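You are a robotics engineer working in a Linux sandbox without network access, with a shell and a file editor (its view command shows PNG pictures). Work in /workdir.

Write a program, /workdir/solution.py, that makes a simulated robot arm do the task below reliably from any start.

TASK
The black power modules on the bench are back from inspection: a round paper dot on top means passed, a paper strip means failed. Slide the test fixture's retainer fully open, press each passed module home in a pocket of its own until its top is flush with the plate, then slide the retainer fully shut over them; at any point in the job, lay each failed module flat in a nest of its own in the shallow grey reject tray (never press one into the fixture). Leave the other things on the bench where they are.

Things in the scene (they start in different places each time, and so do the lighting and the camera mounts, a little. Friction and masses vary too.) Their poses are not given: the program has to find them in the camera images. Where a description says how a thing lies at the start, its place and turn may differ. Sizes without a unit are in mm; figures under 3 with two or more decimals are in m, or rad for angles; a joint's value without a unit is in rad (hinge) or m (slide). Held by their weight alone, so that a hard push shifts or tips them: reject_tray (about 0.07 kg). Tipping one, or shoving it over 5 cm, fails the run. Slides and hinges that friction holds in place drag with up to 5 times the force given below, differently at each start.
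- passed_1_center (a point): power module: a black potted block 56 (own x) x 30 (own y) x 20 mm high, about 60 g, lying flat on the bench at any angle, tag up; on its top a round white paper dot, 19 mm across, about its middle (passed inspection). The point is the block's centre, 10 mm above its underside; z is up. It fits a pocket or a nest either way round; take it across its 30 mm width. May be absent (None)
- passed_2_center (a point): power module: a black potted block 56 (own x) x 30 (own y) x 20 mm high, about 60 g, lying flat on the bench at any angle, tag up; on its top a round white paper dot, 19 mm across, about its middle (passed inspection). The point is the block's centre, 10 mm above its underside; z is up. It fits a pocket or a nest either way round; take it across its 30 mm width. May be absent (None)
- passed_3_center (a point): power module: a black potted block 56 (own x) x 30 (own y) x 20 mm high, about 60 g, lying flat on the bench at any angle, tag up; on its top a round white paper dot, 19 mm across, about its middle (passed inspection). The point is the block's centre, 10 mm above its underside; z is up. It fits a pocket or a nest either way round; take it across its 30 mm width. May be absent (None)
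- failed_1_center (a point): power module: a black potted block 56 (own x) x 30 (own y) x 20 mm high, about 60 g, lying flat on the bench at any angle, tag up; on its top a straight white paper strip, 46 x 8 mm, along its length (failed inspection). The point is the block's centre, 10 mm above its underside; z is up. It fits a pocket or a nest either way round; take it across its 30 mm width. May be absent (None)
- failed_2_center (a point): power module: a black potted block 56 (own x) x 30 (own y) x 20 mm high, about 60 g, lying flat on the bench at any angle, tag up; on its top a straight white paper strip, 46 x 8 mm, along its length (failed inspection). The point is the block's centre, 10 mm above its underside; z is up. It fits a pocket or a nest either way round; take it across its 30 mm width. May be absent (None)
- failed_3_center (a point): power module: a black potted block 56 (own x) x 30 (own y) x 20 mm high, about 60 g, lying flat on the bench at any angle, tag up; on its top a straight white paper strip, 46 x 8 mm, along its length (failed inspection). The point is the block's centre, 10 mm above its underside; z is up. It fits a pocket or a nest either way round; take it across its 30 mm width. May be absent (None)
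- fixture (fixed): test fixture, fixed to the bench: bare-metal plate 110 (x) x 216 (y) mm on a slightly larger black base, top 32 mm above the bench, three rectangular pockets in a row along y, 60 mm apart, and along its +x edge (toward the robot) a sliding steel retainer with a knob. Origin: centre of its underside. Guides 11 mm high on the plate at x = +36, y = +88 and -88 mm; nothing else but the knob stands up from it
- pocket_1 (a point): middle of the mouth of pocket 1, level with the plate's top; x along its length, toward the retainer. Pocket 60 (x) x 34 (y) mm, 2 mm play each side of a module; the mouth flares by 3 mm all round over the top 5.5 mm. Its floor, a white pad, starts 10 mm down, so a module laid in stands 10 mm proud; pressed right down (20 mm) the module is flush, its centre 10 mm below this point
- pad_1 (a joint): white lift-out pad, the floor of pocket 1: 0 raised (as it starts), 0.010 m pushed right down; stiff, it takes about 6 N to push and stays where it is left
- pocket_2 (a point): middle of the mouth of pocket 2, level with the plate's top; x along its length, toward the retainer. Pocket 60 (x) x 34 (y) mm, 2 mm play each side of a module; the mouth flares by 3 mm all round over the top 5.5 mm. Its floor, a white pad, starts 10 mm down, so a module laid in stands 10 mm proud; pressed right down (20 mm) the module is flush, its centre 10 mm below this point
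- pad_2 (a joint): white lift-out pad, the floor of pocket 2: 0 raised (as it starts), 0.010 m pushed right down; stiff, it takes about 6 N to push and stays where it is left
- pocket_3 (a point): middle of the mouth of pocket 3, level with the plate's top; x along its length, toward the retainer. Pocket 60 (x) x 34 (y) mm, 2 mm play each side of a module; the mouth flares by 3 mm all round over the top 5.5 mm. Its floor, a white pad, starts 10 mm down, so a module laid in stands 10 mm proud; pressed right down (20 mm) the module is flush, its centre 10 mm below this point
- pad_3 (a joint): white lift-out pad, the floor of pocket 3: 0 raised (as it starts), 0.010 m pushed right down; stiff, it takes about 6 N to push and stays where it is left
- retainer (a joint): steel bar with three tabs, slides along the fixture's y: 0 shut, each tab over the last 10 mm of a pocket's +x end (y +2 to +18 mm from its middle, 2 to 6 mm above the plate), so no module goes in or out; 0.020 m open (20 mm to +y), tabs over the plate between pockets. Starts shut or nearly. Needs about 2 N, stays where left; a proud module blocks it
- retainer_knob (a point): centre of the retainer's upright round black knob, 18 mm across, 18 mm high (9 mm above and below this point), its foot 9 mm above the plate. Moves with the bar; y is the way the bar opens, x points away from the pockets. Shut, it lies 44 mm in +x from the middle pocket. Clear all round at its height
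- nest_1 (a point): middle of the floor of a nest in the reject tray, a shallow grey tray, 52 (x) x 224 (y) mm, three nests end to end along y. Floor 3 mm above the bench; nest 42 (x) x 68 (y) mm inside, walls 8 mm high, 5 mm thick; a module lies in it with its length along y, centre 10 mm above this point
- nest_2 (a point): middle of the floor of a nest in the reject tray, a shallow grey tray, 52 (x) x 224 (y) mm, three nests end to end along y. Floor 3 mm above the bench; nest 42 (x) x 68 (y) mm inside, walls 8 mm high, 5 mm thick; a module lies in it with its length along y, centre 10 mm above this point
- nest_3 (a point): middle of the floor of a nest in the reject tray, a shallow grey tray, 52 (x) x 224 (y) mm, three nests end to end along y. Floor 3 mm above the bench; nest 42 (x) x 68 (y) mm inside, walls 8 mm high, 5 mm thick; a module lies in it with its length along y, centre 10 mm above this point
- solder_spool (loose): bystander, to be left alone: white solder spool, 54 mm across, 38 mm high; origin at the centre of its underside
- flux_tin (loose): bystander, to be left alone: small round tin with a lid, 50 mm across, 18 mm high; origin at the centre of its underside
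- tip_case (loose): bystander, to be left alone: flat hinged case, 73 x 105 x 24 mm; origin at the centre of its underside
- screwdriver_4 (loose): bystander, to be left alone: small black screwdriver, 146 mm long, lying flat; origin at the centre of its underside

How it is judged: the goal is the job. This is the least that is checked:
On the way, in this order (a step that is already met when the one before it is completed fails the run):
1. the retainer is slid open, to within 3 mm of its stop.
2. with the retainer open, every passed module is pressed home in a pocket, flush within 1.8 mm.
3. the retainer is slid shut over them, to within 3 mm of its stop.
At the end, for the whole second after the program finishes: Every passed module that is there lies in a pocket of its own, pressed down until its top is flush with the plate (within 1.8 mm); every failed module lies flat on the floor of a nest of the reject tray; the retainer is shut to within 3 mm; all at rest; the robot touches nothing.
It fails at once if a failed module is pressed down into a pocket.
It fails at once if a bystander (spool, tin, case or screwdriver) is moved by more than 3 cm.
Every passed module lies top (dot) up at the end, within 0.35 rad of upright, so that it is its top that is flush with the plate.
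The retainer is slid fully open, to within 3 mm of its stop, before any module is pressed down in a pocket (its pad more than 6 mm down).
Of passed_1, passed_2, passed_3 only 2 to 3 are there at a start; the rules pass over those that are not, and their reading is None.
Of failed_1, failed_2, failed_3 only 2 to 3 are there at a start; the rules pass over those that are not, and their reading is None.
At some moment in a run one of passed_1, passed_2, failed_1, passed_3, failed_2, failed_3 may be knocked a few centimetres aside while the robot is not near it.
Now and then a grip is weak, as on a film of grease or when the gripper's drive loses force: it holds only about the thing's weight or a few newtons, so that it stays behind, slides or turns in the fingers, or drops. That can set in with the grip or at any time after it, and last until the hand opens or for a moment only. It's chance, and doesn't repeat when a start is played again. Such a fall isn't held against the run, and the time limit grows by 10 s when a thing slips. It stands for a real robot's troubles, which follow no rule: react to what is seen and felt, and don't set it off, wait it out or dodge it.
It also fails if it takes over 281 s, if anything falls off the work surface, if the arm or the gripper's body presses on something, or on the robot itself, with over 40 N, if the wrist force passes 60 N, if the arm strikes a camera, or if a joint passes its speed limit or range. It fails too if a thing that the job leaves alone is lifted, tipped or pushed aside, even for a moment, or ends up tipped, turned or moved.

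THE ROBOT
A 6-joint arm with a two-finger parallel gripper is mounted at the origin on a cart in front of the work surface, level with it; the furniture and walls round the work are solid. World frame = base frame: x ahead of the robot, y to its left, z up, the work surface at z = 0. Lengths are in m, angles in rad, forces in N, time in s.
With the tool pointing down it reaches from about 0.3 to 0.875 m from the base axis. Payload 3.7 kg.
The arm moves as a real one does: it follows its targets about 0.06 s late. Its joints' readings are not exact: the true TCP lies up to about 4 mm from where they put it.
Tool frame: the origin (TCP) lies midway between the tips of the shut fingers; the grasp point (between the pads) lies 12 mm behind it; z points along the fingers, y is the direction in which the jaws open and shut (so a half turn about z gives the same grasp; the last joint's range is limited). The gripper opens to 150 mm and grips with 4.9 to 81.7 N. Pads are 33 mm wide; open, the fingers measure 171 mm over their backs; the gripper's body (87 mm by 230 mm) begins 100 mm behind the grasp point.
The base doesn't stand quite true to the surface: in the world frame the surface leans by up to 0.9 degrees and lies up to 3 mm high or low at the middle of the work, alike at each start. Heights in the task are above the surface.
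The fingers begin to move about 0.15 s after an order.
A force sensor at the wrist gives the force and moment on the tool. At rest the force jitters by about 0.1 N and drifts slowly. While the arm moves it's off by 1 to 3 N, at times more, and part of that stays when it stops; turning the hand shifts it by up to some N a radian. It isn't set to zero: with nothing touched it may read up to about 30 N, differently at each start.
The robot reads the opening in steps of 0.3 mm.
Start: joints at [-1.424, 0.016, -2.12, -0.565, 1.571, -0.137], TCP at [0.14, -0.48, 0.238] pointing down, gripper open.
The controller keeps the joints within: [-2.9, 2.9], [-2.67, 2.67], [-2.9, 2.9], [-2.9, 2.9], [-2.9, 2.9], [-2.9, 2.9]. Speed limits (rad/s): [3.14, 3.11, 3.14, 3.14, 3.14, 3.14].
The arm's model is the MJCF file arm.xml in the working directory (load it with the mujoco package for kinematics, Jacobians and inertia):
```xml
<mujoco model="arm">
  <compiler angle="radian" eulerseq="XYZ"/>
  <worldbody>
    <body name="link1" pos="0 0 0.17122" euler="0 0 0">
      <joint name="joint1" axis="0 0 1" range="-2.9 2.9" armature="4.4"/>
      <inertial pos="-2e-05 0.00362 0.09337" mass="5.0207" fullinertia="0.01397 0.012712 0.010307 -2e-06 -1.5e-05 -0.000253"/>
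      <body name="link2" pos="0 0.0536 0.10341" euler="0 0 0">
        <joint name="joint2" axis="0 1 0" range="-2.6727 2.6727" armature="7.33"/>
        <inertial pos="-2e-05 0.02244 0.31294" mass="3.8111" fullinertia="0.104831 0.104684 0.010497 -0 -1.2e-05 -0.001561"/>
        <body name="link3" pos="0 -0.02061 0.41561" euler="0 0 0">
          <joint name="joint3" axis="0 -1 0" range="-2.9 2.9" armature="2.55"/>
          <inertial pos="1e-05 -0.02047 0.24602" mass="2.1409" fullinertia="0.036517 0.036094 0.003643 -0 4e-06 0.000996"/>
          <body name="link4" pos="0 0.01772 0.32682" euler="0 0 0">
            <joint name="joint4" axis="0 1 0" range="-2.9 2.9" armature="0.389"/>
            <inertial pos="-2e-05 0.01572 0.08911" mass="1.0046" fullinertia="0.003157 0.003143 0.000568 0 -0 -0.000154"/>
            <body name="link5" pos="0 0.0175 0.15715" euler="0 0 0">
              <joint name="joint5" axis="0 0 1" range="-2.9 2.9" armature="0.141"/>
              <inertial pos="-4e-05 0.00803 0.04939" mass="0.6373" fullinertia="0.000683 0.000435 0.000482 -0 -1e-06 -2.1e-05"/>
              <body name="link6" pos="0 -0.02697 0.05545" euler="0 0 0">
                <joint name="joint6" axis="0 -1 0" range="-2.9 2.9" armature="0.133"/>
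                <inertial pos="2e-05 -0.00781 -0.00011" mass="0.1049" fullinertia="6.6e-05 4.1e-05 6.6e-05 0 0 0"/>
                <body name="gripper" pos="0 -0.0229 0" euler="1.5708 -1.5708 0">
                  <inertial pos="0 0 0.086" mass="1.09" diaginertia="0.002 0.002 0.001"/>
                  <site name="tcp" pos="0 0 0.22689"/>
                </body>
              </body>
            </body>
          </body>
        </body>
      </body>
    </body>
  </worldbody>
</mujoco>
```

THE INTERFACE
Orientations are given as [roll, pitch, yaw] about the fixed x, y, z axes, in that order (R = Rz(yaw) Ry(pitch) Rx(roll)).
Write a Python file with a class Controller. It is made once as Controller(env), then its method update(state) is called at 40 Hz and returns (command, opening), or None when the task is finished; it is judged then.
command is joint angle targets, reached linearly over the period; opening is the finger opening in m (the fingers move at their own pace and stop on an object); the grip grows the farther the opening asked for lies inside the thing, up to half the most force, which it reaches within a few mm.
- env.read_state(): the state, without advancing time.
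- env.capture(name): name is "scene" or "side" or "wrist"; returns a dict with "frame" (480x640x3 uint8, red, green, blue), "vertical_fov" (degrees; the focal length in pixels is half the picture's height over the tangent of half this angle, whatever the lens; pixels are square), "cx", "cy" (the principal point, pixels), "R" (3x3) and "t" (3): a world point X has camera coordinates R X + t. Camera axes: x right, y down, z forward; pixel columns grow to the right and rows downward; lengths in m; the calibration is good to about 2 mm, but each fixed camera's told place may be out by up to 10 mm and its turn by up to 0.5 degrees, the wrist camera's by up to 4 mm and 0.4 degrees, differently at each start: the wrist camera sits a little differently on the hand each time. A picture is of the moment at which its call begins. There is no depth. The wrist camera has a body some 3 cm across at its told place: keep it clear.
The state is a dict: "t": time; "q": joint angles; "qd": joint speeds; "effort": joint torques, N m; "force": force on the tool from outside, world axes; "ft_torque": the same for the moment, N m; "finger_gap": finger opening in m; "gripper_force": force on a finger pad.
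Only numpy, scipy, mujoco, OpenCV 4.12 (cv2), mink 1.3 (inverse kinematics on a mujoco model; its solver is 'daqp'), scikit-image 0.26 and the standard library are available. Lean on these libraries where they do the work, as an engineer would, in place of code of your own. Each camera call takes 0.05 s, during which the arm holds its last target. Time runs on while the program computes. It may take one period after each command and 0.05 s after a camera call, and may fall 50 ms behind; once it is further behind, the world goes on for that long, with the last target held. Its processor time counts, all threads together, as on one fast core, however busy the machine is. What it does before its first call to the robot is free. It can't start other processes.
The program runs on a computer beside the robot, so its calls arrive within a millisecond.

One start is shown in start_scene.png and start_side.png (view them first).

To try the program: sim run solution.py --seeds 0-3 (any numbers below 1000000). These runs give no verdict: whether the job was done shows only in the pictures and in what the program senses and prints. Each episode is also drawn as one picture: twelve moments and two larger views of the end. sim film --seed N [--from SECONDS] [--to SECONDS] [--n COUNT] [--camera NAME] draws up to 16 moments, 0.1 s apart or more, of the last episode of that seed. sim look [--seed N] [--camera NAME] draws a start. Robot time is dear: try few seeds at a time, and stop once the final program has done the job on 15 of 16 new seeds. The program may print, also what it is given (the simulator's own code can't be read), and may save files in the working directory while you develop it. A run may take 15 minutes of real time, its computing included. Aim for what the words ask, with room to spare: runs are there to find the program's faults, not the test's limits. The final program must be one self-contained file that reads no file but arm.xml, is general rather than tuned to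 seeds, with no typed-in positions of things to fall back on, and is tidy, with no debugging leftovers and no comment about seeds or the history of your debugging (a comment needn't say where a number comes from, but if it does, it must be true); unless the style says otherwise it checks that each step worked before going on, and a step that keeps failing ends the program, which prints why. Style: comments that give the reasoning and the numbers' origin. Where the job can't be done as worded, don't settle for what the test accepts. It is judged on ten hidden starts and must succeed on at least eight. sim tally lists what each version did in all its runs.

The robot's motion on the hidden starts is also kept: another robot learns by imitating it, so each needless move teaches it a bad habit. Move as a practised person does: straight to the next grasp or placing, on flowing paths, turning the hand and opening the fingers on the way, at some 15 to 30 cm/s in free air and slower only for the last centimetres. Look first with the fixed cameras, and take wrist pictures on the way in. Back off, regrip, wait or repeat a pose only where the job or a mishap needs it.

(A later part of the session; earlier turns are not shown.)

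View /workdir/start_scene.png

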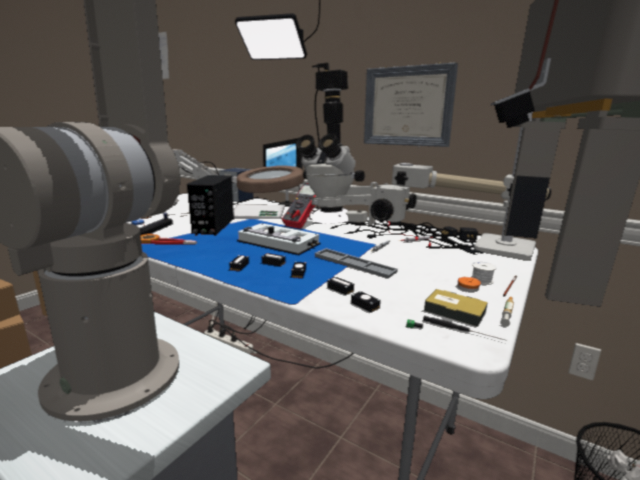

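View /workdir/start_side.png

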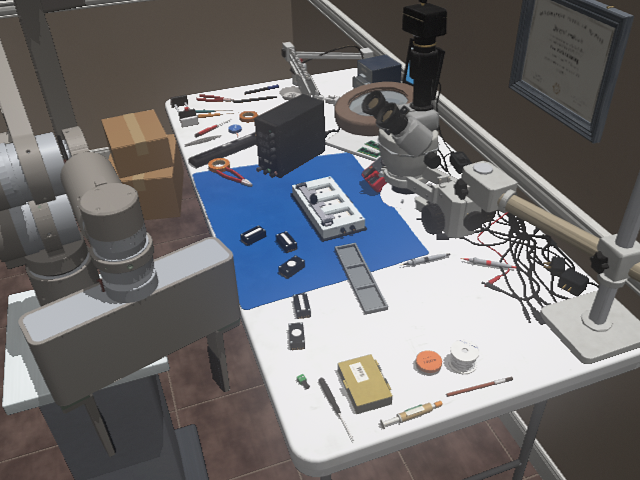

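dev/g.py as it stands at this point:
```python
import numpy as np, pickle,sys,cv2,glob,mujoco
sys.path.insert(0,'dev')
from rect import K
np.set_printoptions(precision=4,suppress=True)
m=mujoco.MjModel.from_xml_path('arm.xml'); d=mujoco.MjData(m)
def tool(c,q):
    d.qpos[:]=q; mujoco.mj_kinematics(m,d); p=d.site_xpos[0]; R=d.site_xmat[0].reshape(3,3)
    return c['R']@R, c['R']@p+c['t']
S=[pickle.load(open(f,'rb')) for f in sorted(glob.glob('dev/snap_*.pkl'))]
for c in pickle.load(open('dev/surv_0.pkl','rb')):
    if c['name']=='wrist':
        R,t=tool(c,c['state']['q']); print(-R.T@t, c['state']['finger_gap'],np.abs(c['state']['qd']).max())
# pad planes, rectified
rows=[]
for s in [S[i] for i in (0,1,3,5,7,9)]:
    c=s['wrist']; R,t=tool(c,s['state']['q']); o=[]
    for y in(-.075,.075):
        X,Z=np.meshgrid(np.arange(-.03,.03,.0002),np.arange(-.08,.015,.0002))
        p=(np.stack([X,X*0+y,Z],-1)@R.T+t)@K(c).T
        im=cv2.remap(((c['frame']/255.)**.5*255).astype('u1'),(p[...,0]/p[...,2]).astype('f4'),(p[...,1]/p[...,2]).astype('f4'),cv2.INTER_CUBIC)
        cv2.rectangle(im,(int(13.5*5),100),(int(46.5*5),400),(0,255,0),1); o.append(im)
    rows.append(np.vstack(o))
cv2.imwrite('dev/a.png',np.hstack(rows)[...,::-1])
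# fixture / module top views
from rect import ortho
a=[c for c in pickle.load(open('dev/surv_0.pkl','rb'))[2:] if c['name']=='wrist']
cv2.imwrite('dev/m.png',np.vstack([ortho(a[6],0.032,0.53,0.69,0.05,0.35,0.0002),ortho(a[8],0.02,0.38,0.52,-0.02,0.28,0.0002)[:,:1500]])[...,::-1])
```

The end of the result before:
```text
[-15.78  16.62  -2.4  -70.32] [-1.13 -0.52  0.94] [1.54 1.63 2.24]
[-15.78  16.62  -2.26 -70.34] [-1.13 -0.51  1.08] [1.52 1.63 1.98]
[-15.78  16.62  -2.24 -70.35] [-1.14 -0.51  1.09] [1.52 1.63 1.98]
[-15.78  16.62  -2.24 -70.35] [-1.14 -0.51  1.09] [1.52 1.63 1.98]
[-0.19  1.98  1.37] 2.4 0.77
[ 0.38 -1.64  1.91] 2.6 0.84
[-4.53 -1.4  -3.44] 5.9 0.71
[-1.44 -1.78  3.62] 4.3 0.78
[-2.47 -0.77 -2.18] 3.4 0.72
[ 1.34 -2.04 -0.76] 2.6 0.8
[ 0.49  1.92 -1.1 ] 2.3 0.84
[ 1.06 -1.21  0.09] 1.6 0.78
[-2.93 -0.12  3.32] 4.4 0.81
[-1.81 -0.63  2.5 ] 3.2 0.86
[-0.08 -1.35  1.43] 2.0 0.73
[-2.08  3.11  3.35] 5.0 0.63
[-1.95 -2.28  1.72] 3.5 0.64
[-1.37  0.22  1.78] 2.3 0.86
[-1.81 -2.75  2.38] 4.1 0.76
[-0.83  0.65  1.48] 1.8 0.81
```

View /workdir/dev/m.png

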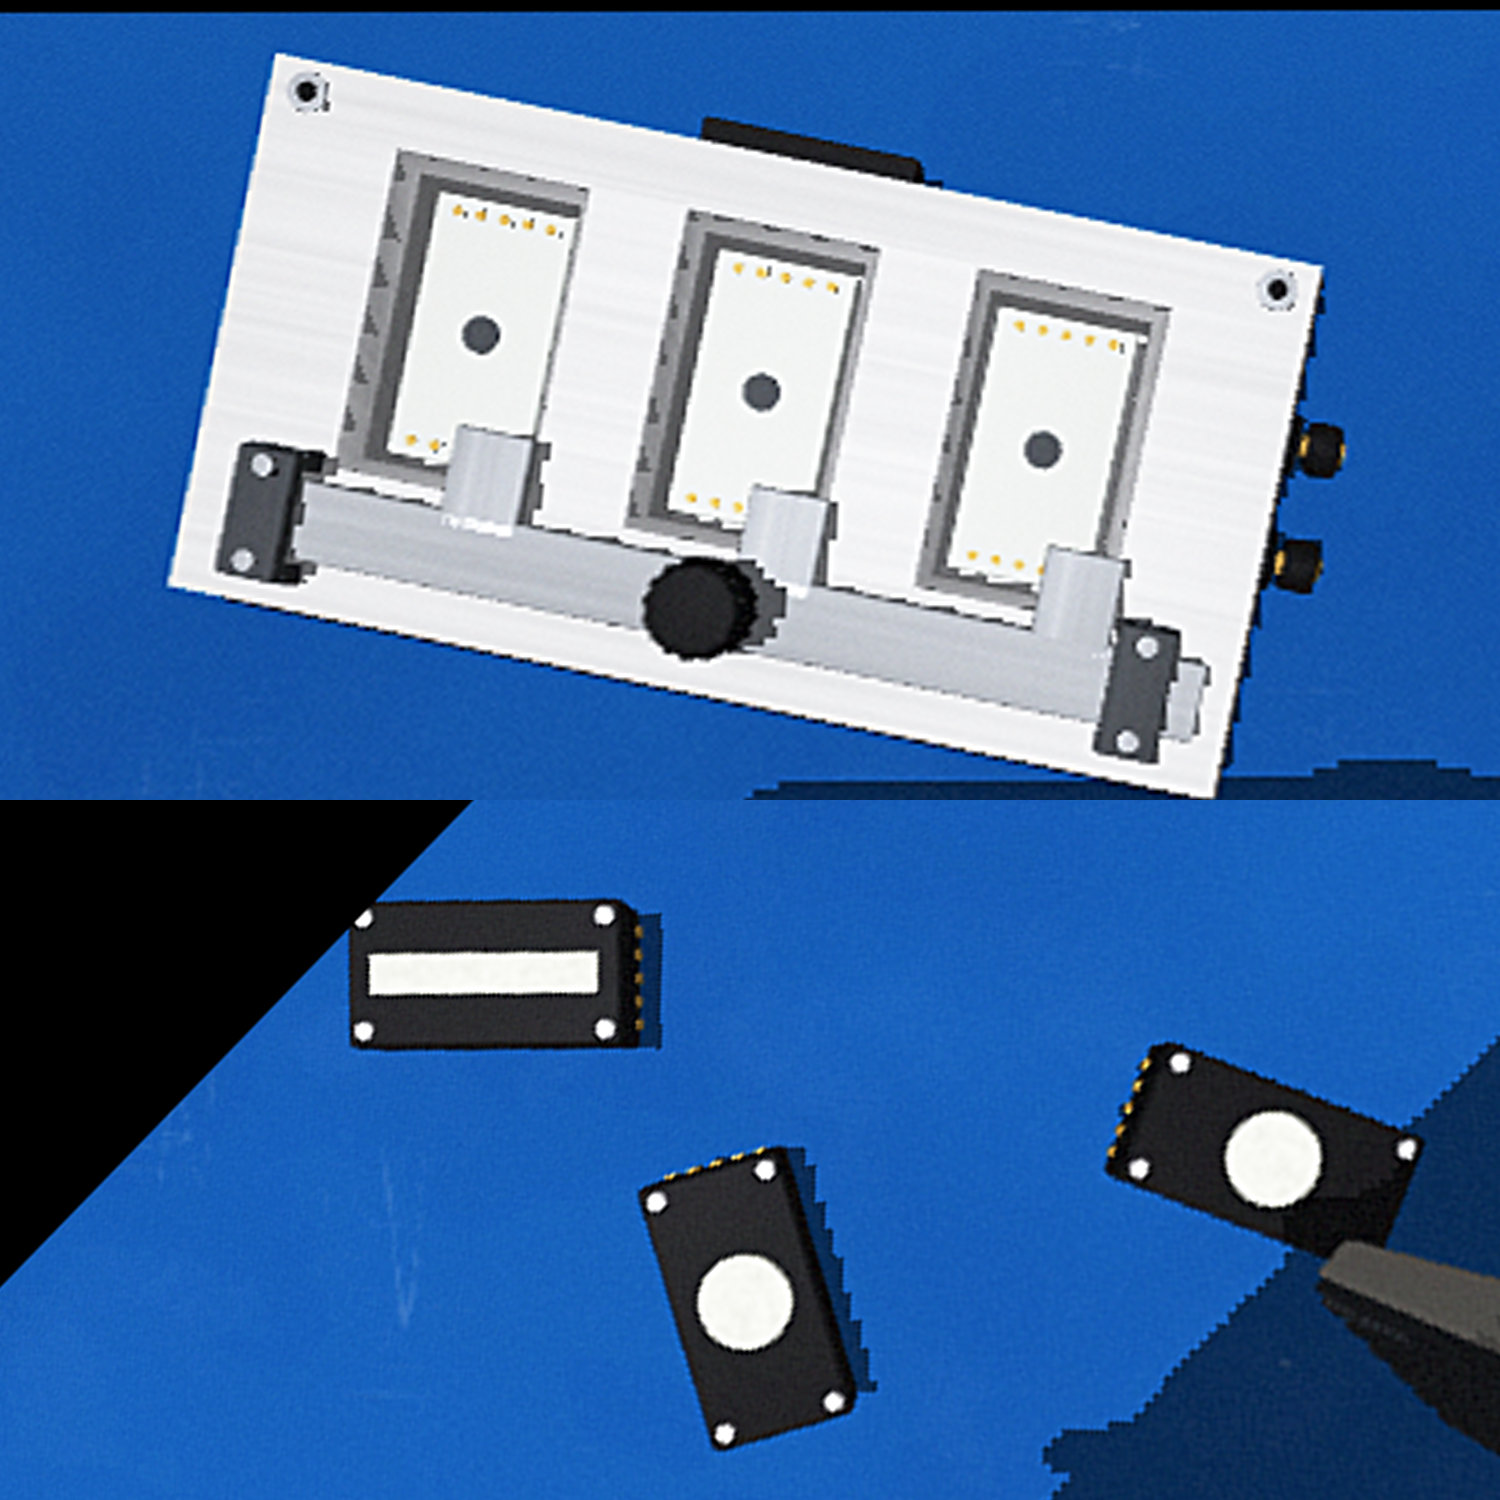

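```bash
cd /workdir; cat > dev/p1.py <<'E'
"""Sort inspected power modules: passed ones into the test fixture, failed ones into the tray.

The side camera gives the layout to a centimetre or two.  The wrist camera, calibrated against
the finger pads, gives each grasp and placing to about a millimetre on the way in.  The wrist
force sensor ends every move that finishes in contact and tells whether it ended where it should.
Lengths are in m, angles in rad, forces in N.
"""
import itertools
from dataclasses import dataclass

import cv2
import mujoco
import numpy as np
from scipy.optimize import least_squares, linear_sum_assignment
from scipy.spatial.transform import Rotation

cv2.setNumThreads(1)    # all threads count as processor time, so more of them gain nothing

MM = 1e-3
DT = 1 / 40
UP = np.array([0.0, 0.0, 1.0])

# ---- Sizes given in the task ----
MODULE = np.array([56, 30, 20]) * MM
PLATE = np.array([110, 216, 32]) * MM
POCKETS = np.array([[0, y, 32] for y in (-60, 0, 60)]) * MM     # mouths, in the fixture's frame
PAD_DEPTH = 10 * MM                                             # a raised pad, below the plate
KNOB_TOP = np.array([44, 0, 59]) * MM                           # retainer shut
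KNOB_RADIUS = 9 * MM
RETAINER_TRAVEL = 20 * MM
TRAY = np.array([52, 224, 11]) * MM
NESTS = np.array([[0, y, 3] for y in (-73, 0, 73)]) * MM        # floors, in the tray's frame
PAD_HALF = 16.5 * MM                                            # half a finger pad's width
FINGER = 10.5 * MM                                              # a fingertip's thickness

# ---- Markings, measured in wrist pictures ----
# The four bright screws in a module's top, from the middle of that top.
SCREWS = np.array([[24, 11.5, 0], [-24, 11.5, 0], [-24, -11.5, 0], [24, -11.5, 0]]) * MM
# Round marks on the fixture: x, y, z, diameter, and -1 if dark or +1 if bright.  They are the
# pads' centre dots, the sockets of the plate's two screws and the four screws of the guides.
FIXTURE_MARKS = np.array([[0, y, 22, 8, -1] for y in (-60, 0, 60)]
                         + [[-47, y, 33, 4, -1] for y in (-100, 100)]
                         + [[x, y, 44, 4, 1] for x in (26, 46) for y in (-88, 88)]
                         ) * [MM, MM, MM, MM, 1]
PAD_LENGTH = 68.8 * MM      # the dark face of a finger pad, back from the fingertip
PAD_SETBACK = 0.8 * MM      # that face is seen this far outside the gap the gripper reports

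# Where things are searched for: the part of the bench within the arm's reach.
WORK_MIDDLE, WORK_HALF = np.array([0.52, 0.0]), np.array([0.21, 0.40])


class JobFailed(Exception):
    """A step kept failing; the message says why."""


# ======================================== Geometry ========================================

@dataclass
class Frame:
    """A rigid pose: origin p and axes R."""
    p: np.ndarray
    R: np.ndarray

    @staticmethod
    def level(p, yaw):
        return Frame(np.array(p, float), Rotation.from_rotvec(yaw * UP).as_matrix())

    @property
    def yaw(self):
        return np.arctan2(self.R[1, 0], self.R[0, 0])

    @property
    def tilt(self):
        return np.arccos(min(self.R[2, 2], 1.0))

    def world(self, points):
        return points @ self.R.T + self.p

    def local(self, points):
        return (points - self.p) @ self.R


@dataclass
class Module:
    """A module as last seen; `top` lies in the middle of its top, with x along its length."""
    passed: bool
    top: Frame
    close_up: bool      # measured by the wrist camera rather than the side camera
    tries: int = 0


def half_turns(angle):
    """The angle folded into +-90 degrees: modules and grasps look alike after half a turn."""
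    return (angle + np.pi / 2) % np.pi - np.pi / 2


def grid(*axes):
    return np.stack(np.meshgrid(*axes, indexing="ij"), -1).reshape(-1, len(axes))


def rectangle(length, width, y=0.0):
    return np.array([[1, 1], [-1, 1], [-1, -1], [1, -1]]) * [length / 2, width / 2] + [0, y]


FIXTURE_OUTLINE = [rectangle(*PLATE[:2])] + [rectangle(66 * MM, 40 * MM, y) for y in POCKETS[:, 1]]
TRAY_OUTLINE = [rectangle(*TRAY[:2])] + [rectangle(42 * MM, 68 * MM, y) for y in NESTS[:, 1]]


# ========================================= Vision =========================================

class View:
    """One picture with its calibration; `shift` corrects the camera's told place."""

    def __init__(self, shot, shift=np.zeros(3)):
        self.rgb = shot["frame"]
        self.focal = self.rgb.shape[0] / 2 / np.tan(np.radians(shot["vertical_fov"]) / 2)
        K = np.array([[self.focal, 0, shot["cx"]], [0, self.focal, shot["cy"]], [0, 0, 1]])
        self.M = K @ shot["R"]
        self.eye = shift - shot["R"].T @ shot["t"]
        red, green, blue = cv2.split(self.rgb)
        # White paper and metal are bright in their weakest colour, which the blue mat is not;
        # only black things are dark in their strongest.
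        self.white = cv2.min(cv2.min(red, green), blue)
        self.bright = cv2.max(cv2.max(red, green), blue)
        # On a log scale a contrast is the same in the hand's shadow as in the light.
        self.log = cv2.LUT(self.white, np.log(np.arange(256, dtype=np.float32) + 12))

    def project(self, points):
        p = (points - self.eye) @ self.M.T
        return p[..., :2] / p[..., 2:]

    def on_plane(self, pixels, z):
        rays = np.insert(np.asarray(pixels, float), 2, 1, axis=-1) @ np.linalg.inv(self.M).T
        return self.eye + rays * ((z - self.eye[2]) / rays[..., 2])[..., None]

    def scale(self, point):
        """Pixels per metre at a point."""
        return self.focal / ((point - self.eye) @ self.M[2])

    def from_above(self, image, corner, step, size):
        """The level plane through `corner`, resampled with columns along x and rows along y."""
        H = self.M @ np.column_stack([[step, 0, 0], [0, step, 0], corner - self.eye])
        return cv2.warpPerspective(image, H, tuple(size), borderMode=cv2.BORDER_REPLICATE,
                                   flags=cv2.INTER_LINEAR | cv2.WARP_INVERSE_MAP)


def sample(image, pixels):
    """The image interpolated at an array of pixel positions."""
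    flat = pixels.reshape(len(pixels), -1, 2).astype(np.float32)
    values = cv2.remap(image, flat, None, cv2.INTER_LINEAR, borderMode=cv2.BORDER_REPLICATE)
    return values.reshape(pixels.shape[:-1]).astype(np.float32)


def spots(image, diameter):
    """How far each pixel stands out as part of a bright spot of about this diameter."""
    size = int(1.5 * diameter + 1) | 1
    disc = cv2.getStructuringElement(cv2.MORPH_ELLIPSE, (size, size))
    return cv2.GaussianBlur(cv2.morphologyEx(image, cv2.MORPH_TOPHAT, disc), (0, 0), diameter / 4)


def crop(image, pixel, reach):
    """A square about a pixel, and the place of its first pixel in the image."""
    origin = np.round(pixel).astype(int) - reach
    size = 2 * reach + 1
    return cv2.getRectSubPix(image, (size, size), tuple(map(float, origin + reach))), origin


def peak(response, pixel, reach, least):
    """Sub-pixel place of a peak of at least `least` within `reach` of a pixel, or None."""
    patch, origin = crop(response, pixel, reach)
    _, height, _, (u, v) = cv2.minMaxLoc(patch)
    if height < least or not (0 < u < 2 * reach and 0 < v < 2 * reach):
        return None
    vertex = [(a - c) / (2 * (a - 2 * b + c) - 1e-9)
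              for a, b, c in (patch[v, u - 1:u + 2], patch[v - 1:v + 2, u])]
    return origin + [u, v] + np.array(vertex)


def fit_pose(view, points, pixels, guess, spread):
    """The pose near `guess` that projects `points` onto `pixels`, and each point's miss in pixels.

    `spread` is how far the guess may be off in x, y, z and in turns about them.  It steadies
    what a few small marks tell poorly, which is height and tilt.
    """
    def pose(x):
        return Frame(guess.p + x[:3], Rotation.from_rotvec(x[3:]).as_matrix() @ guess.R)

    def misses(x):
        return view.project(pose(x).world(points)) - pixels

    spread = np.array(spread)
    x = spread * least_squares(lambda u: np.r_[misses(u * spread).ravel() / 0.3, u],
                               np.zeros(6), method="lm", ftol=1e-4).x
    return pose(x), np.linalg.norm(misses(x), axis=1)


def calibrate_wrist(view, tool, gap):
    """The wrist camera's true place less its told one, in the tool frame.

    The open pads are dark rectangles at known places, so the camera is shifted until their edges
    fit the picture.  This also takes up the error in its turn for things near the fingertips.
    """
    corners = np.array([[[x, side * (gap / 2 + PAD_SETBACK), z]
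                         for x, z in rectangle(2 * PAD_HALF, PAD_LENGTH, -PAD_LENGTH / 2)]
                        for side in (-1, 1)])
    along = np.linspace(0.15, 0.85, 12)[:, None, None, None]
    points = corners + along * (np.roll(corners, -1, axis=1) - corners)
    pixels = view.project(tool.world(points))
    normals = (pixels[-1] - pixels[0])[..., ::-1] * [1, -1]
    outward = np.sum(normals * (pixels[0] - pixels.mean((0, 2))[:, None]), -1, keepdims=True)
    normals *= np.sign(outward) / np.linalg.norm(normals, axis=-1, keepdims=True)
    image = cv2.GaussianBlur(np.log(view.rgb[..., 0] + np.float32(10)), (0, 0), 1.0)
    shift = np.zeros(3)
    for step, count in ((1.2 * MM, 5), (0.5 * MM, 3), (0.15 * MM, 3)):
        shifts = shift + grid(*[step * np.arange(-count, count + 1)] * 3)
        pixels = view.project(tool.world(points - shifts[:, None, None, None]))
        contrast = sample(image, pixels + normals) - sample(image, pixels - normals)
        shift = shifts[np.tanh(contrast / 0.6).mean((1, 2, 3)).argmax()]
    return shift


def match_outline(view, outline, middle, reach, yaws, step, not_near=None):
    """Find rectangles lying in the level plane through `middle`, within `reach` of it.

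    Edges are matched by direction only, since the same thing may lie on the dark mat or on the
    white bench.  Returns the pose of the outline and a score from 0 to 1.
    """
    turns = [Frame.level(np.zeros(3), yaw).R[:2, :2] for yaw in yaws]
    half = np.ceil(np.max([np.abs(outline[0] @ R.T).max(0) for R in turns], 0) / step).astype(int) + 2
    reach = np.ceil(np.broadcast_to(reach, 2) / step).astype(int)
    corner = middle - np.r_[(half + reach) * step, 0]
    image = view.from_above(view.log, corner, step, 2 * (half + reach) + 1)
    gx, gy = (cv2.Sobel(image, cv2.CV_32F, *order, scale=1 / 8) for order in ((1, 0), (0, 1)))
    weight = 1 / (gx * gx + gy * gy + np.float32(0.04 ** 2))
    field = cv2.merge([(gx * gx - gy * gy) * weight, 2 * gx * gy * weight])
    if not_near is not None:
        cv2.fillConvexPoly(field, ((not_near - corner[:2]) / step).astype(np.int32), (0, 0))
    best = (-np.inf, None)
    for yaw, R in zip(yaws, turns):
        lines = np.zeros((2, 2 * half[1] + 1, 2 * half[0] + 1), np.uint8)
        for box in outline:
            ends = np.round((box @ R.T / step + half) * 16).astype(int).tolist()
            for i in range(4):
                cv2.line(lines[i % 2], ends[i], ends[i - 1], 255, 1, cv2.LINE_AA, 4)
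        signed = (lines[0].astype(np.float32) - lines[1]) / np.float32(lines.sum())
        template = cv2.merge([signed * np.float32(f(2 * yaw)) for f in (np.cos, np.sin)])
        _, score, _, place = cv2.minMaxLoc(cv2.matchTemplate(field, template, cv2.TM_CCORR))
        if score > best[0]:
            best = (score, Frame.level(middle + np.r_[(place - reach) * step, 0], yaw))
    return best[1], best[0]


def fit_fixture(view, guess, spread, hidden=()):
    """The fixture's pose from its round marks near where `guess` puts them, or None."""
    points, pixels = [], []
    for i, (*point, diameter, sign) in enumerate(FIXTURE_MARKS):
        place = guess.world(np.array(point))
        pixel, scale = view.project(place), view.scale(place)
        if i in hidden or np.any(pixel < 8) or np.any(pixel > np.array(view.log.shape[::-1]) - 8):
            continue
        patch, origin = crop(view.log, pixel, 24)
        found = peak(spots(np.float32(sign) * patch, diameter * scale), pixel - origin,
                     int(4 * MM * scale), 0.3)
        if found is not None:
            points.append(point)
            pixels.append(found + origin)
    points, pixels = np.array(points), np.array(pixels)
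    while len(points) >= 4:
        pose, miss = fit_pose(view, points, pixels, guess, spread)
        if miss.max() < 1.0:
            return pose
        points, pixels = (np.delete(a, miss.argmax(), 0) for a in (points, pixels))
    return None


def find_tags(view, z):
    """Light patches on black of a tag's size, taken to lie at height z.

    Returns (centre, whether round, direction of the length) for each.  Several thresholds are
    tried because a tag may lie in shadow or under glare.
    """
    tags = []
    for level in (150, 110, 80, 55, 38, 190):
        outlines, tree = cv2.findContours(cv2.compare(view.white, level, cv2.CMP_GT),
                                          cv2.RETR_CCOMP, cv2.CHAIN_APPROX_NONE)
        for i, pixels in enumerate(outlines):
            if not 14 < len(pixels) < 300 or tree[0, i, 3] >= 0:
                continue
            points = view.on_plane(pixels[:, 0], z)
            if np.any(np.abs(points[0, :2] - WORK_MIDDLE) > WORK_HALF):
                continue
            m = cv2.moments((points[:, :2] / MM).astype(np.float32))
            if not 80 < m["m00"] < 650:
                continue
            centre = np.array([m["m10"] / m["m00"] * MM, m["m01"] / m["m00"] * MM, z])
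            variances, axes = np.linalg.eigh([[m["mu20"], m["mu11"]], [m["mu11"], m["mu02"]]])
            width, length = 4 * np.sqrt(np.abs(variances) / m["m00"])   # of the like ellipse, mm
            solid = m["m00"] > 0.8 * np.pi / 4 * width * length
            dot = 11 < width and length < min(28, 1.7 * width)
            strip = width < 15 and 36 < length < 68
            if solid and (dot or strip) and all(np.linalg.norm(centre - t[0]) > 15 * MM for t in tags):
                tags.append((centre, dot, np.arctan2(axes[1, 1], axes[0, 1])))
    return tags


def module_from_afar(view, centre, dot, direction):
    """The module under a tag, turned so that its silhouette fits the black around it, or None."""
    step, half = 2 * MM, 36
    corner = centre - [half * step, half * step, 0]
    patch = view.from_above(view.bright, corner, step, (2 * half + 1,) * 2).astype(np.float32)
    white = view.from_above(view.white, corner, step, (2 * half + 1,) * 2).astype(np.float32)
    black = np.percentile(patch[half - 8:half + 9, half - 8:half + 9], 20)
    if white[half, half] < black + 25:
        return None
    dark = np.clip((black + 50 - patch) / 25, 0, 1)
    box = grid(*[(-s / 2, s / 2) for s in MODULE[:2]], (-MODULE[2], 0))
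    best = (0.5, None)
    for yaw in np.arange(0, np.pi, 0.1) if dot else [direction]:
        top = Frame.level(centre, yaw)
        seen = (view.on_plane(view.project(top.world(box)), centre[2]) - corner)[:, :2] / step
        inside = np.zeros(patch.shape, np.uint8)
        cv2.fillConvexPoly(inside, cv2.convexHull(np.round(seen * 16).astype(np.int32)), 1, shift=4)
        around = cv2.dilate(inside, np.ones((5, 5), np.uint8)) - inside
        score = cv2.mean(dark, inside)[0] - cv2.mean(dark, around)[0] + 0.15   # the tag's share
        if score > best[0]:
            best = (score, Module(dot, top, False))
    return best[1]


TURNS = np.arange(0, np.pi, 0.07)
TILTS = grid((0, -0.2, 0.2, -0.4, 0.4, -0.6, 0.6), (0, -0.3, 0.3, -0.6, 0.6))
ATTITUDES = np.column_stack([np.repeat(TURNS, len(TILTS)), np.tile(TILTS, (len(TURNS), 1))])
ATTITUDE_AXES = Rotation.from_euler("ZYX", ATTITUDES).as_matrix()


def module_close_up(view, centre):
    """The module under a tag, from the screws around it, or None.

    It most likely lies flat at the height of `centre`, but a dropped one may lie higher or aslant.
    """
    pixel, scale = view.project(centre), view.scale(centre)
    patch, origin = crop(view.log, pixel, int(42 * MM * scale))
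    response = spots(patch, 4 * MM * scale)
    near = np.minimum(cv2.GaussianBlur(cv2.dilate(response, np.ones((3, 3))), (0, 0), 1.0), 0.7)
    rises = np.array([0, 12, 24, 36]) * MM
    centres = view.on_plane(pixel, centre[2] + rises)
    screws = centres[:, None, None] + SCREWS @ ATTITUDE_AXES.transpose(0, 2, 1)
    score = sample(near, view.project(screws) - origin).sum(-1)
    score -= 0.3 * np.hypot(*ATTITUDES[:, 1:].T) + 4 * rises[:, None]
    i, j = np.unravel_index(score.argmax(), score.shape)
    found = [peak(response, p - origin, 4, 0.25) for p in view.project(screws[i, j])]
    seen = [k for k in range(4) if found[k] is not None]
    if len(seen) < 3:
        return None
    points, pixels = SCREWS[seen], np.array([found[k] for k in seen]) + origin
    top, miss = fit_pose(view, points, pixels, Frame.level(centre, ATTITUDES[j, 0]),
                         (0.02, 0.02, 0.004, 0.01, 0.01, 0.2))
    if miss.max() > 0.7 or abs(top.p[2] - centre[2]) > 8 * MM:
        top, miss = fit_pose(view, points, pixels, Frame(centres[i], ATTITUDE_AXES[j]),
                             (0.02, 0.02, 0.02, 0.2, 0.2, 0.2))
    if miss.max() > 1.0 or np.linalg.norm(view.project(top.p) - pixel) > 5 * MM * scale:
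        return None
    # Only a dot is white 7 mm to each side of the middle; only a strip is 16 mm toward each end.
    probes = np.array([[0, 7, 0], [0, -7, 0], [16, 0, 0], [-16, 0, 0]]) * MM
    sides, ends = sample(view.log, view.project(top.world(probes))).reshape(2, 2).mean(1)
    return Module(bool(sides > ends), top, True) if abs(sides - ends) > 0.4 else None
E
cat > dev/tv.py <<'E'
import sys,pickle,glob,time; sys.path.insert(0,'dev')
from p1 import *
np.set_printoptions(precision=1,suppress=True,linewidth=200)
m=mujoco.MjModel.from_xml_path('arm.xml'); d=mujoco.MjData(m)
def tool(q):
    d.qpos[:]=q; mujoco.mj_kinematics(m,d); return Frame(d.site_xpos[0].copy(),d.site_xmat[0].reshape(3,3).copy())
def draw(im,v,f,rects,col):
    for r in rects: cv2.polylines(im,[(v.project(f.world(np.c_[r,np.zeros(4)]))*16).astype(np.int32)],True,col,1,cv2.LINE_AA,4)
def layout(v):
    f,s=match_outline(v,FIXTURE_OUTLINE,np.r_[WORK_MIDDLE,.032],WORK_HALF,np.pi+np.arange(-.6,.61,.05),.002)
    t,s2=match_outline(v,TRAY_OUTLINE,np.r_[WORK_MIDDLE,.011],WORK_HALF,np.arange(-.6,.61,.04),.002,f.world(np.c_[rectangle(.12,.23),np.zeros(4)])[:,:2])
    return f,s,t,s2
if __name__=='__main__':
  o=[]
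  for fn in sorted(glob.glob('dev/snap_*.pkl')):
    s=pickle.load(open(fn,'rb')); t0=time.time()
    sh=calibrate_wrist(View(s['wrist']),tool(s['state']['q']),s['state']['finger_gap']); t1=time.time()
    v=View(s['side']); f,a,t,b=layout(v); t2=time.time()
    tg=find_tags(v,.02); M=[x for x in (module_from_afar(v,*g) for g in tg) if x]; t3=time.time()
    print(fn,sh*1e3,f.p*1e3,'%.2f %.2f'%(half_turns(f.yaw),a),t.p*1e3,'%.2f %.2f'%(t.yaw,b),len(tg),sum(x.passed for x in M),sum(not x.passed for x in M),np.diff([t0,t1,t2,t3])*1e3)
    im=v.rgb.copy(); draw(im,v,f,FIXTURE_OUTLINE,(255,0,0)); draw(im,v,t,TRAY_OUTLINE,(255,0,0))
    for x in M: draw(im,v,x.top,[rectangle(.056,.03)],(0,255,0) if x.passed else (255,0,255))
    o.append(cv2.resize(im[150:390,180:460],None,fx=1.7,fy=1.7))
  cv2.imwrite('dev/m.png',np.vstack([np.hstack(o[i:i+4]) for i in range(0,16,4)])[...,::-1])
E
python dev/tv.py
```

View /workdir/dev/m.png

```text
dev/snap_0.pkl [0.4 2.  1.6] [ 576. -166.   32.] 0.20 0.47 [630. 144.  11.] -0.08 0.64 8 2 3 [  98.7 3485.6  178.4]
dev/snap_1.pkl [ 0.8 -1.6  2. ] [600. 200.  32.] -0.20 0.52 [592. -92.  11.] 0.12 0.75 6 2 3 [  77.7 3460.7  160.8]
dev/snap_15945.pkl [-4.2 -1.5 -0.7] [ 568. -138.   32.] -0.10 0.50 [594. 220.  11.] -0.28 0.60 4 2 2 [  77.5 3363.5  160.5]
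dev/snap_18245.pkl [-0.9 -1.7  3.8] [656. 200.  32.] -0.05 0.52 [648. -84.  11.] -0.12 0.70 4 2 2 [ 106.9 3586.9  170.2]
dev/snap_38608.pkl [-2.  -0.7 -2. ] [590. 174.  32.] -0.15 0.52 [ 578. -102.   11.] -0.20 0.63 5 2 3 [  65.9 3766.5  198.1]
dev/snap_40503.pkl [ 1.7 -1.9 -0.7] [600. 204.  32.] -0.20 0.48 [ 592. -138.   11.] -0.24 0.61 6 3 2 [  72.  3552.6  161.7]
dev/snap_42958.pkl [ 1.1  2.  -1.1] [594. 198.  32.] -0.15 0.47 [570. -92.  11.] 0.20 0.69 4 2 2 [  75.5 3849.4  181.8]
dev/snap_43018.pkl [ 1.6 -1.2  0.4] [576. 128.  32.] -0.15 0.57 [ 612. -166.   11.] -0.28 0.62 6 3 3 [  75.1 3662.1  181.3]
dev/snap_51792.pkl [-2.5  0.   3.4] [ 582. -136.   32.] -0.10 0.47 [530. 184.  11.] -0.24 0.60 5 2 3 [  69.8 3750.4  195. ]
dev/snap_60934.pkl [-1.3 -0.5  2.5] [ 536. -176.   32.] 0.05 0.49 [636. 118.  11.] -0.20 0.64 4 2 2 [  61.2 3359.5  164.7]
dev/snap_62910.pkl [ 0.4 -1.2  1.6] [ 580. -144.   32.] 0.15 0.50 [656. 158.  11.] 0.16 0.67 5 3 2 [  64.1 3496.1  166.4]
dev/snap_66952.pkl [-1.7  3.2  3.4] [572. 172.  32.] -0.20 0.52 [ 614. -206.   11.] -0.08 0.76 4 2 2 [  72.1 3723.7  201.9]
dev/snap_67450.pkl [-1.6 -2.2  1.9] [ 604. -152.   32.] 0.10 0.47 [542. 126.  11.] 0.24 0.72 5 2 3 [  66.6 3495.   181.6]
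dev/snap_75812.pkl [-0.8  0.4  1.9] [528. -90.  32.] -0.10 0.54 [564. 176.  11.] 0.20 0.70 5 2 3 [  72.1 3505.   193.9]
dev/snap_90251.pkl [-1.3 -2.8  2.5] [ 576. -106.   32.] -0.10 0.52 [554. 196.  11.] -0.28 0.63 7 3 2 [  81.7 3362.2  175.9]
dev/snap_91920.pkl [-0.4  0.7  1.7] [608. 188.  32.] 0.10 0.52 [ 590. -164.   11.] -0.08 0.70 6 3 2 [ 115.3 3519.   194. ]
```

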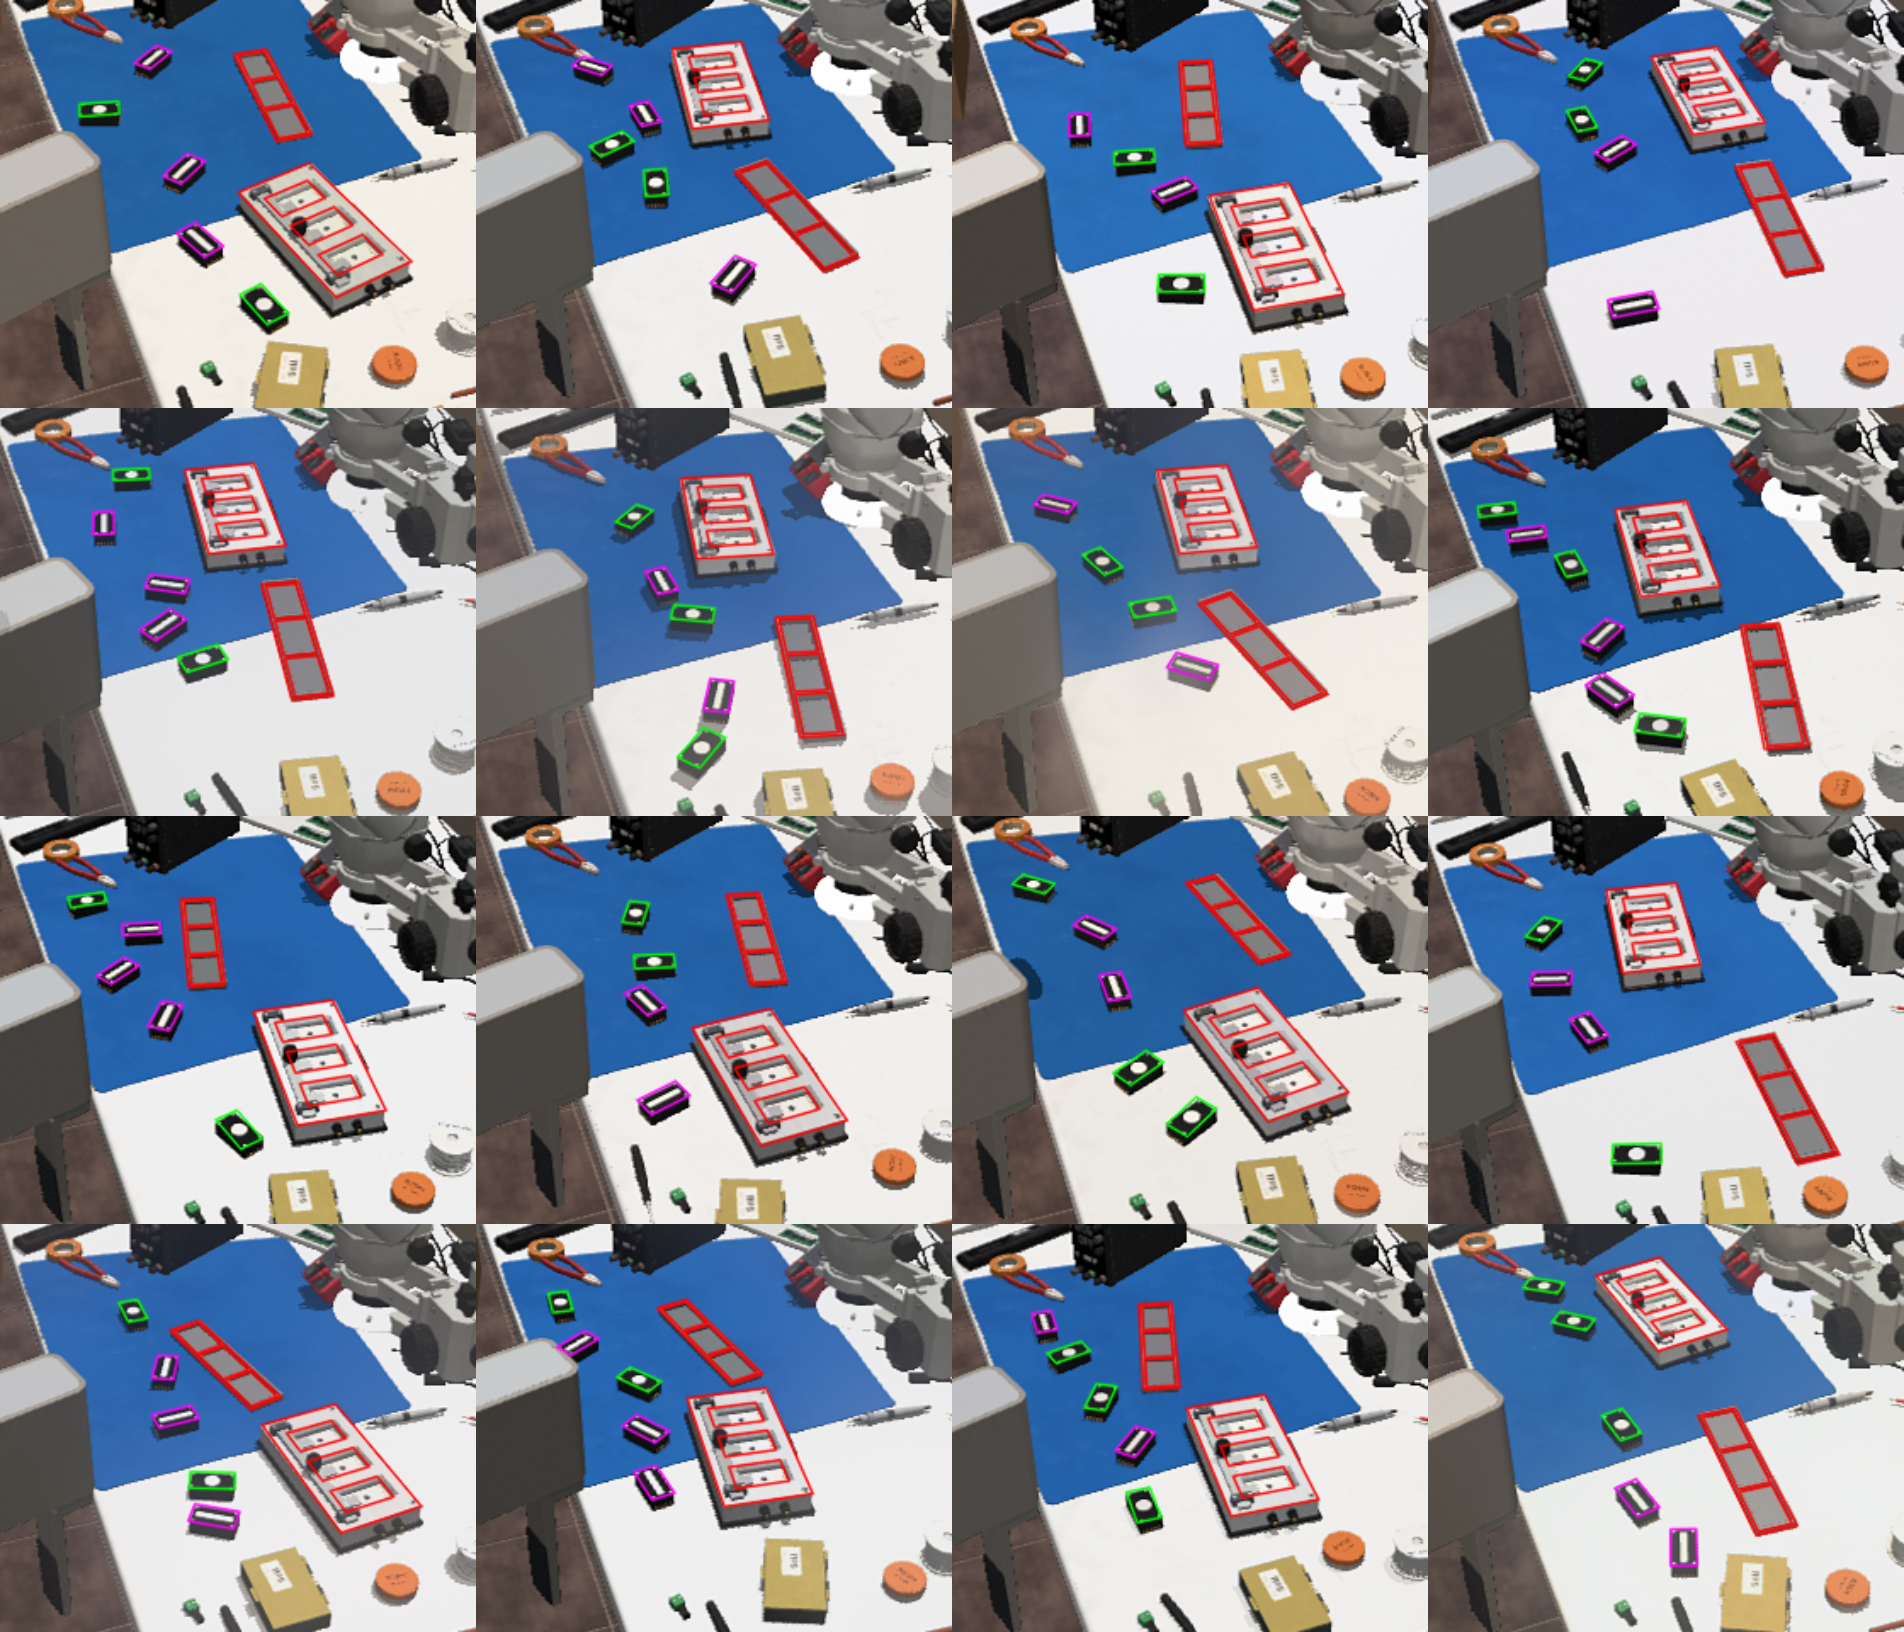

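```bash
cd /workdir; cat > dev/prof.py <<'E'
import sys; sys.path.insert(0,'dev')
from tv import *
import cProfile,pstats
s=pickle.load(open('dev/snap_1.pkl','rb'))
a=[c for c in pickle.load(open('dev/surv_0.pkl','rb'))[2:] if c['name']=='wrist']
def f():
    v=View(s['side']);layout(v); [module_from_afar(v,*g) for g in find_tags(v,.02)]
    w=View(a[8]); print([module_close_up(w,g[0]) is None for g in find_tags(w,.02)])
f()
cProfile.run('f()','/tmp/p'); pstats.Stats('/tmp/p').sort_stats('tottime').print_stats(18)
t=time.process_time(); sum(i*i for i in range(1000000)); print(time.process_time()-t)
print(cv2.getBuildInformation()[:2500])
E
python dev/prof.py | cut -c1-170; cat > dev/spd.py <<'E'
import time
class Controller:
    def __init__(s,env):
        t0=env.read_state()['t']; t=time.process_time(); sum(i*i for i in range(10000000)); print(time.process_time()-t, env.read_state()['t']-t0)
    def update(s,st): return None
E
sim run dev/spd.py --seeds 0
```

```text
[True, False, False, False, False]
[True, False, False, False, False]
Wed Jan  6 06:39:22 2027    /tmp/p

         62289 function calls (62257 primitive calls) in 4.304 seconds

   Ordered by: internal time
   List reduced from 276 to 18 due to restriction <18>

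   ncalls  tottime  percall  cumtime  percall filename:lineno(function)
       56    3.749    0.067    3.749    0.067 {matchTemplate}
       12    0.159    0.013    0.159    0.013 {findContours}
       12    0.055    0.005    0.055    0.005 {compare}
        2    0.033    0.017    3.826    1.913 /workdir/dev/p1.py:222(match_outline)
      320    0.021    0.000    0.021    0.000 /workdir/dev/p1.py:128(project)
        2    0.020    0.010    0.328    0.164 /workdir/dev/p1.py:276(find_tags)
      444    0.017    0.000    0.083    0.000 /workdir/dev/p1.py:132(on_plane)
        5    0.011    0.002    0.104    0.021 /workdir/dev/p1.py:336(module_close_up)
       14    0.011    0.001    0.011    0.001 {warpPerspective}
      721    0.010    0.000    0.010    0.000 {method 'reduce' of 'numpy.ufunc' objects}
      236    0.009    0.000    0.009    0.000 /workdir/dev/p1.py:185(pose)
      146    0.008    0.000    0.009    0.000 /workdir/dev/p1.py:64(level)
       76    0.007    0.000    0.007    0.000 {minMaxLoc}
     1474    0.006    0.000    0.006    0.000 {method 'astype' of 'numpy.ndarray' objects}


0.1592655030000003

General configuration for OpenCV 4.12.0 =====================================
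  Version control:               4.12.0

  Platform:
    Timestamp:                   2025-07-04T16:39:24Z
    Host:                        Linux 6.8.0-1029-azure x86_64
    CMake:                       4.0.2
    CMake generator:             Unix Makefiles
    CMake build tool:            /bin/gmake
    Configuration:               Release
    Algorithm Hint:              ALGO_HINT_ACCURATE

  CPU/HW features:
    Baseline:                    SSE SSE2 SSE3
      requested:                 SSE3
    Dispatched code generation:  SSE4_1 SSE4_2 AVX FP16 AVX2 AVX512_SKX
      SSE4_1 (17 files):         + SSSE3 SSE4_1
      SSE4_2 (1 files):          + SSSE3 SSE4_1 POPCNT SSE4_2
      AVX (9 files):             + SSSE3 SSE4_1 POPCNT SSE4_2 AVX
      FP16 (0 files):            + SSSE3 SSE4_1 POPCNT SSE4_2 AVX FP16
      AVX2 (37 files):           + SSSE3 SSE4_1 POPCNT SSE4_2 AVX FP16 AVX2 FMA3
      AVX512_SKX (6 files):      + SSSE3 SSE4_1 POPCNT SSE4_2 AVX FP16 AVX2 FMA3 AVX_512F AVX512_COMMON AVX512_SKX

  C/C++:
    Built as dynamic libs?:      NO
    C++ standard:                11
    C++ flags (Release):         -Wl,-strip-all   -fsigned-char -W -Wall -Wreturn-type -Wnon-virtual-dtor -Waddress -Wsequence-point -Wformat -Wformat-security -Wmissing-
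    C++ flags (Debug):           -Wl,-strip-all   -fsigned-char -W -Wall -Wreturn-type -Wnon-virtual-dtor -Waddress -Wsequence-point -Wformat -Wformat-security -Wmissing-
    C flags (Release):           -Wl,-strip-all   -fsigned-char -W -Wall -Wreturn-type -Waddress
seed 0: ran (1.7 s, 0.4 s of it while the program computed)
  peaks (forces smoothed over 0.04 s; joint_speed as a share of its limit): {'wrist_N': 0.02, 'joint_speed': 0.0}
  printed:
    1.560851447 0.4
1 run
```

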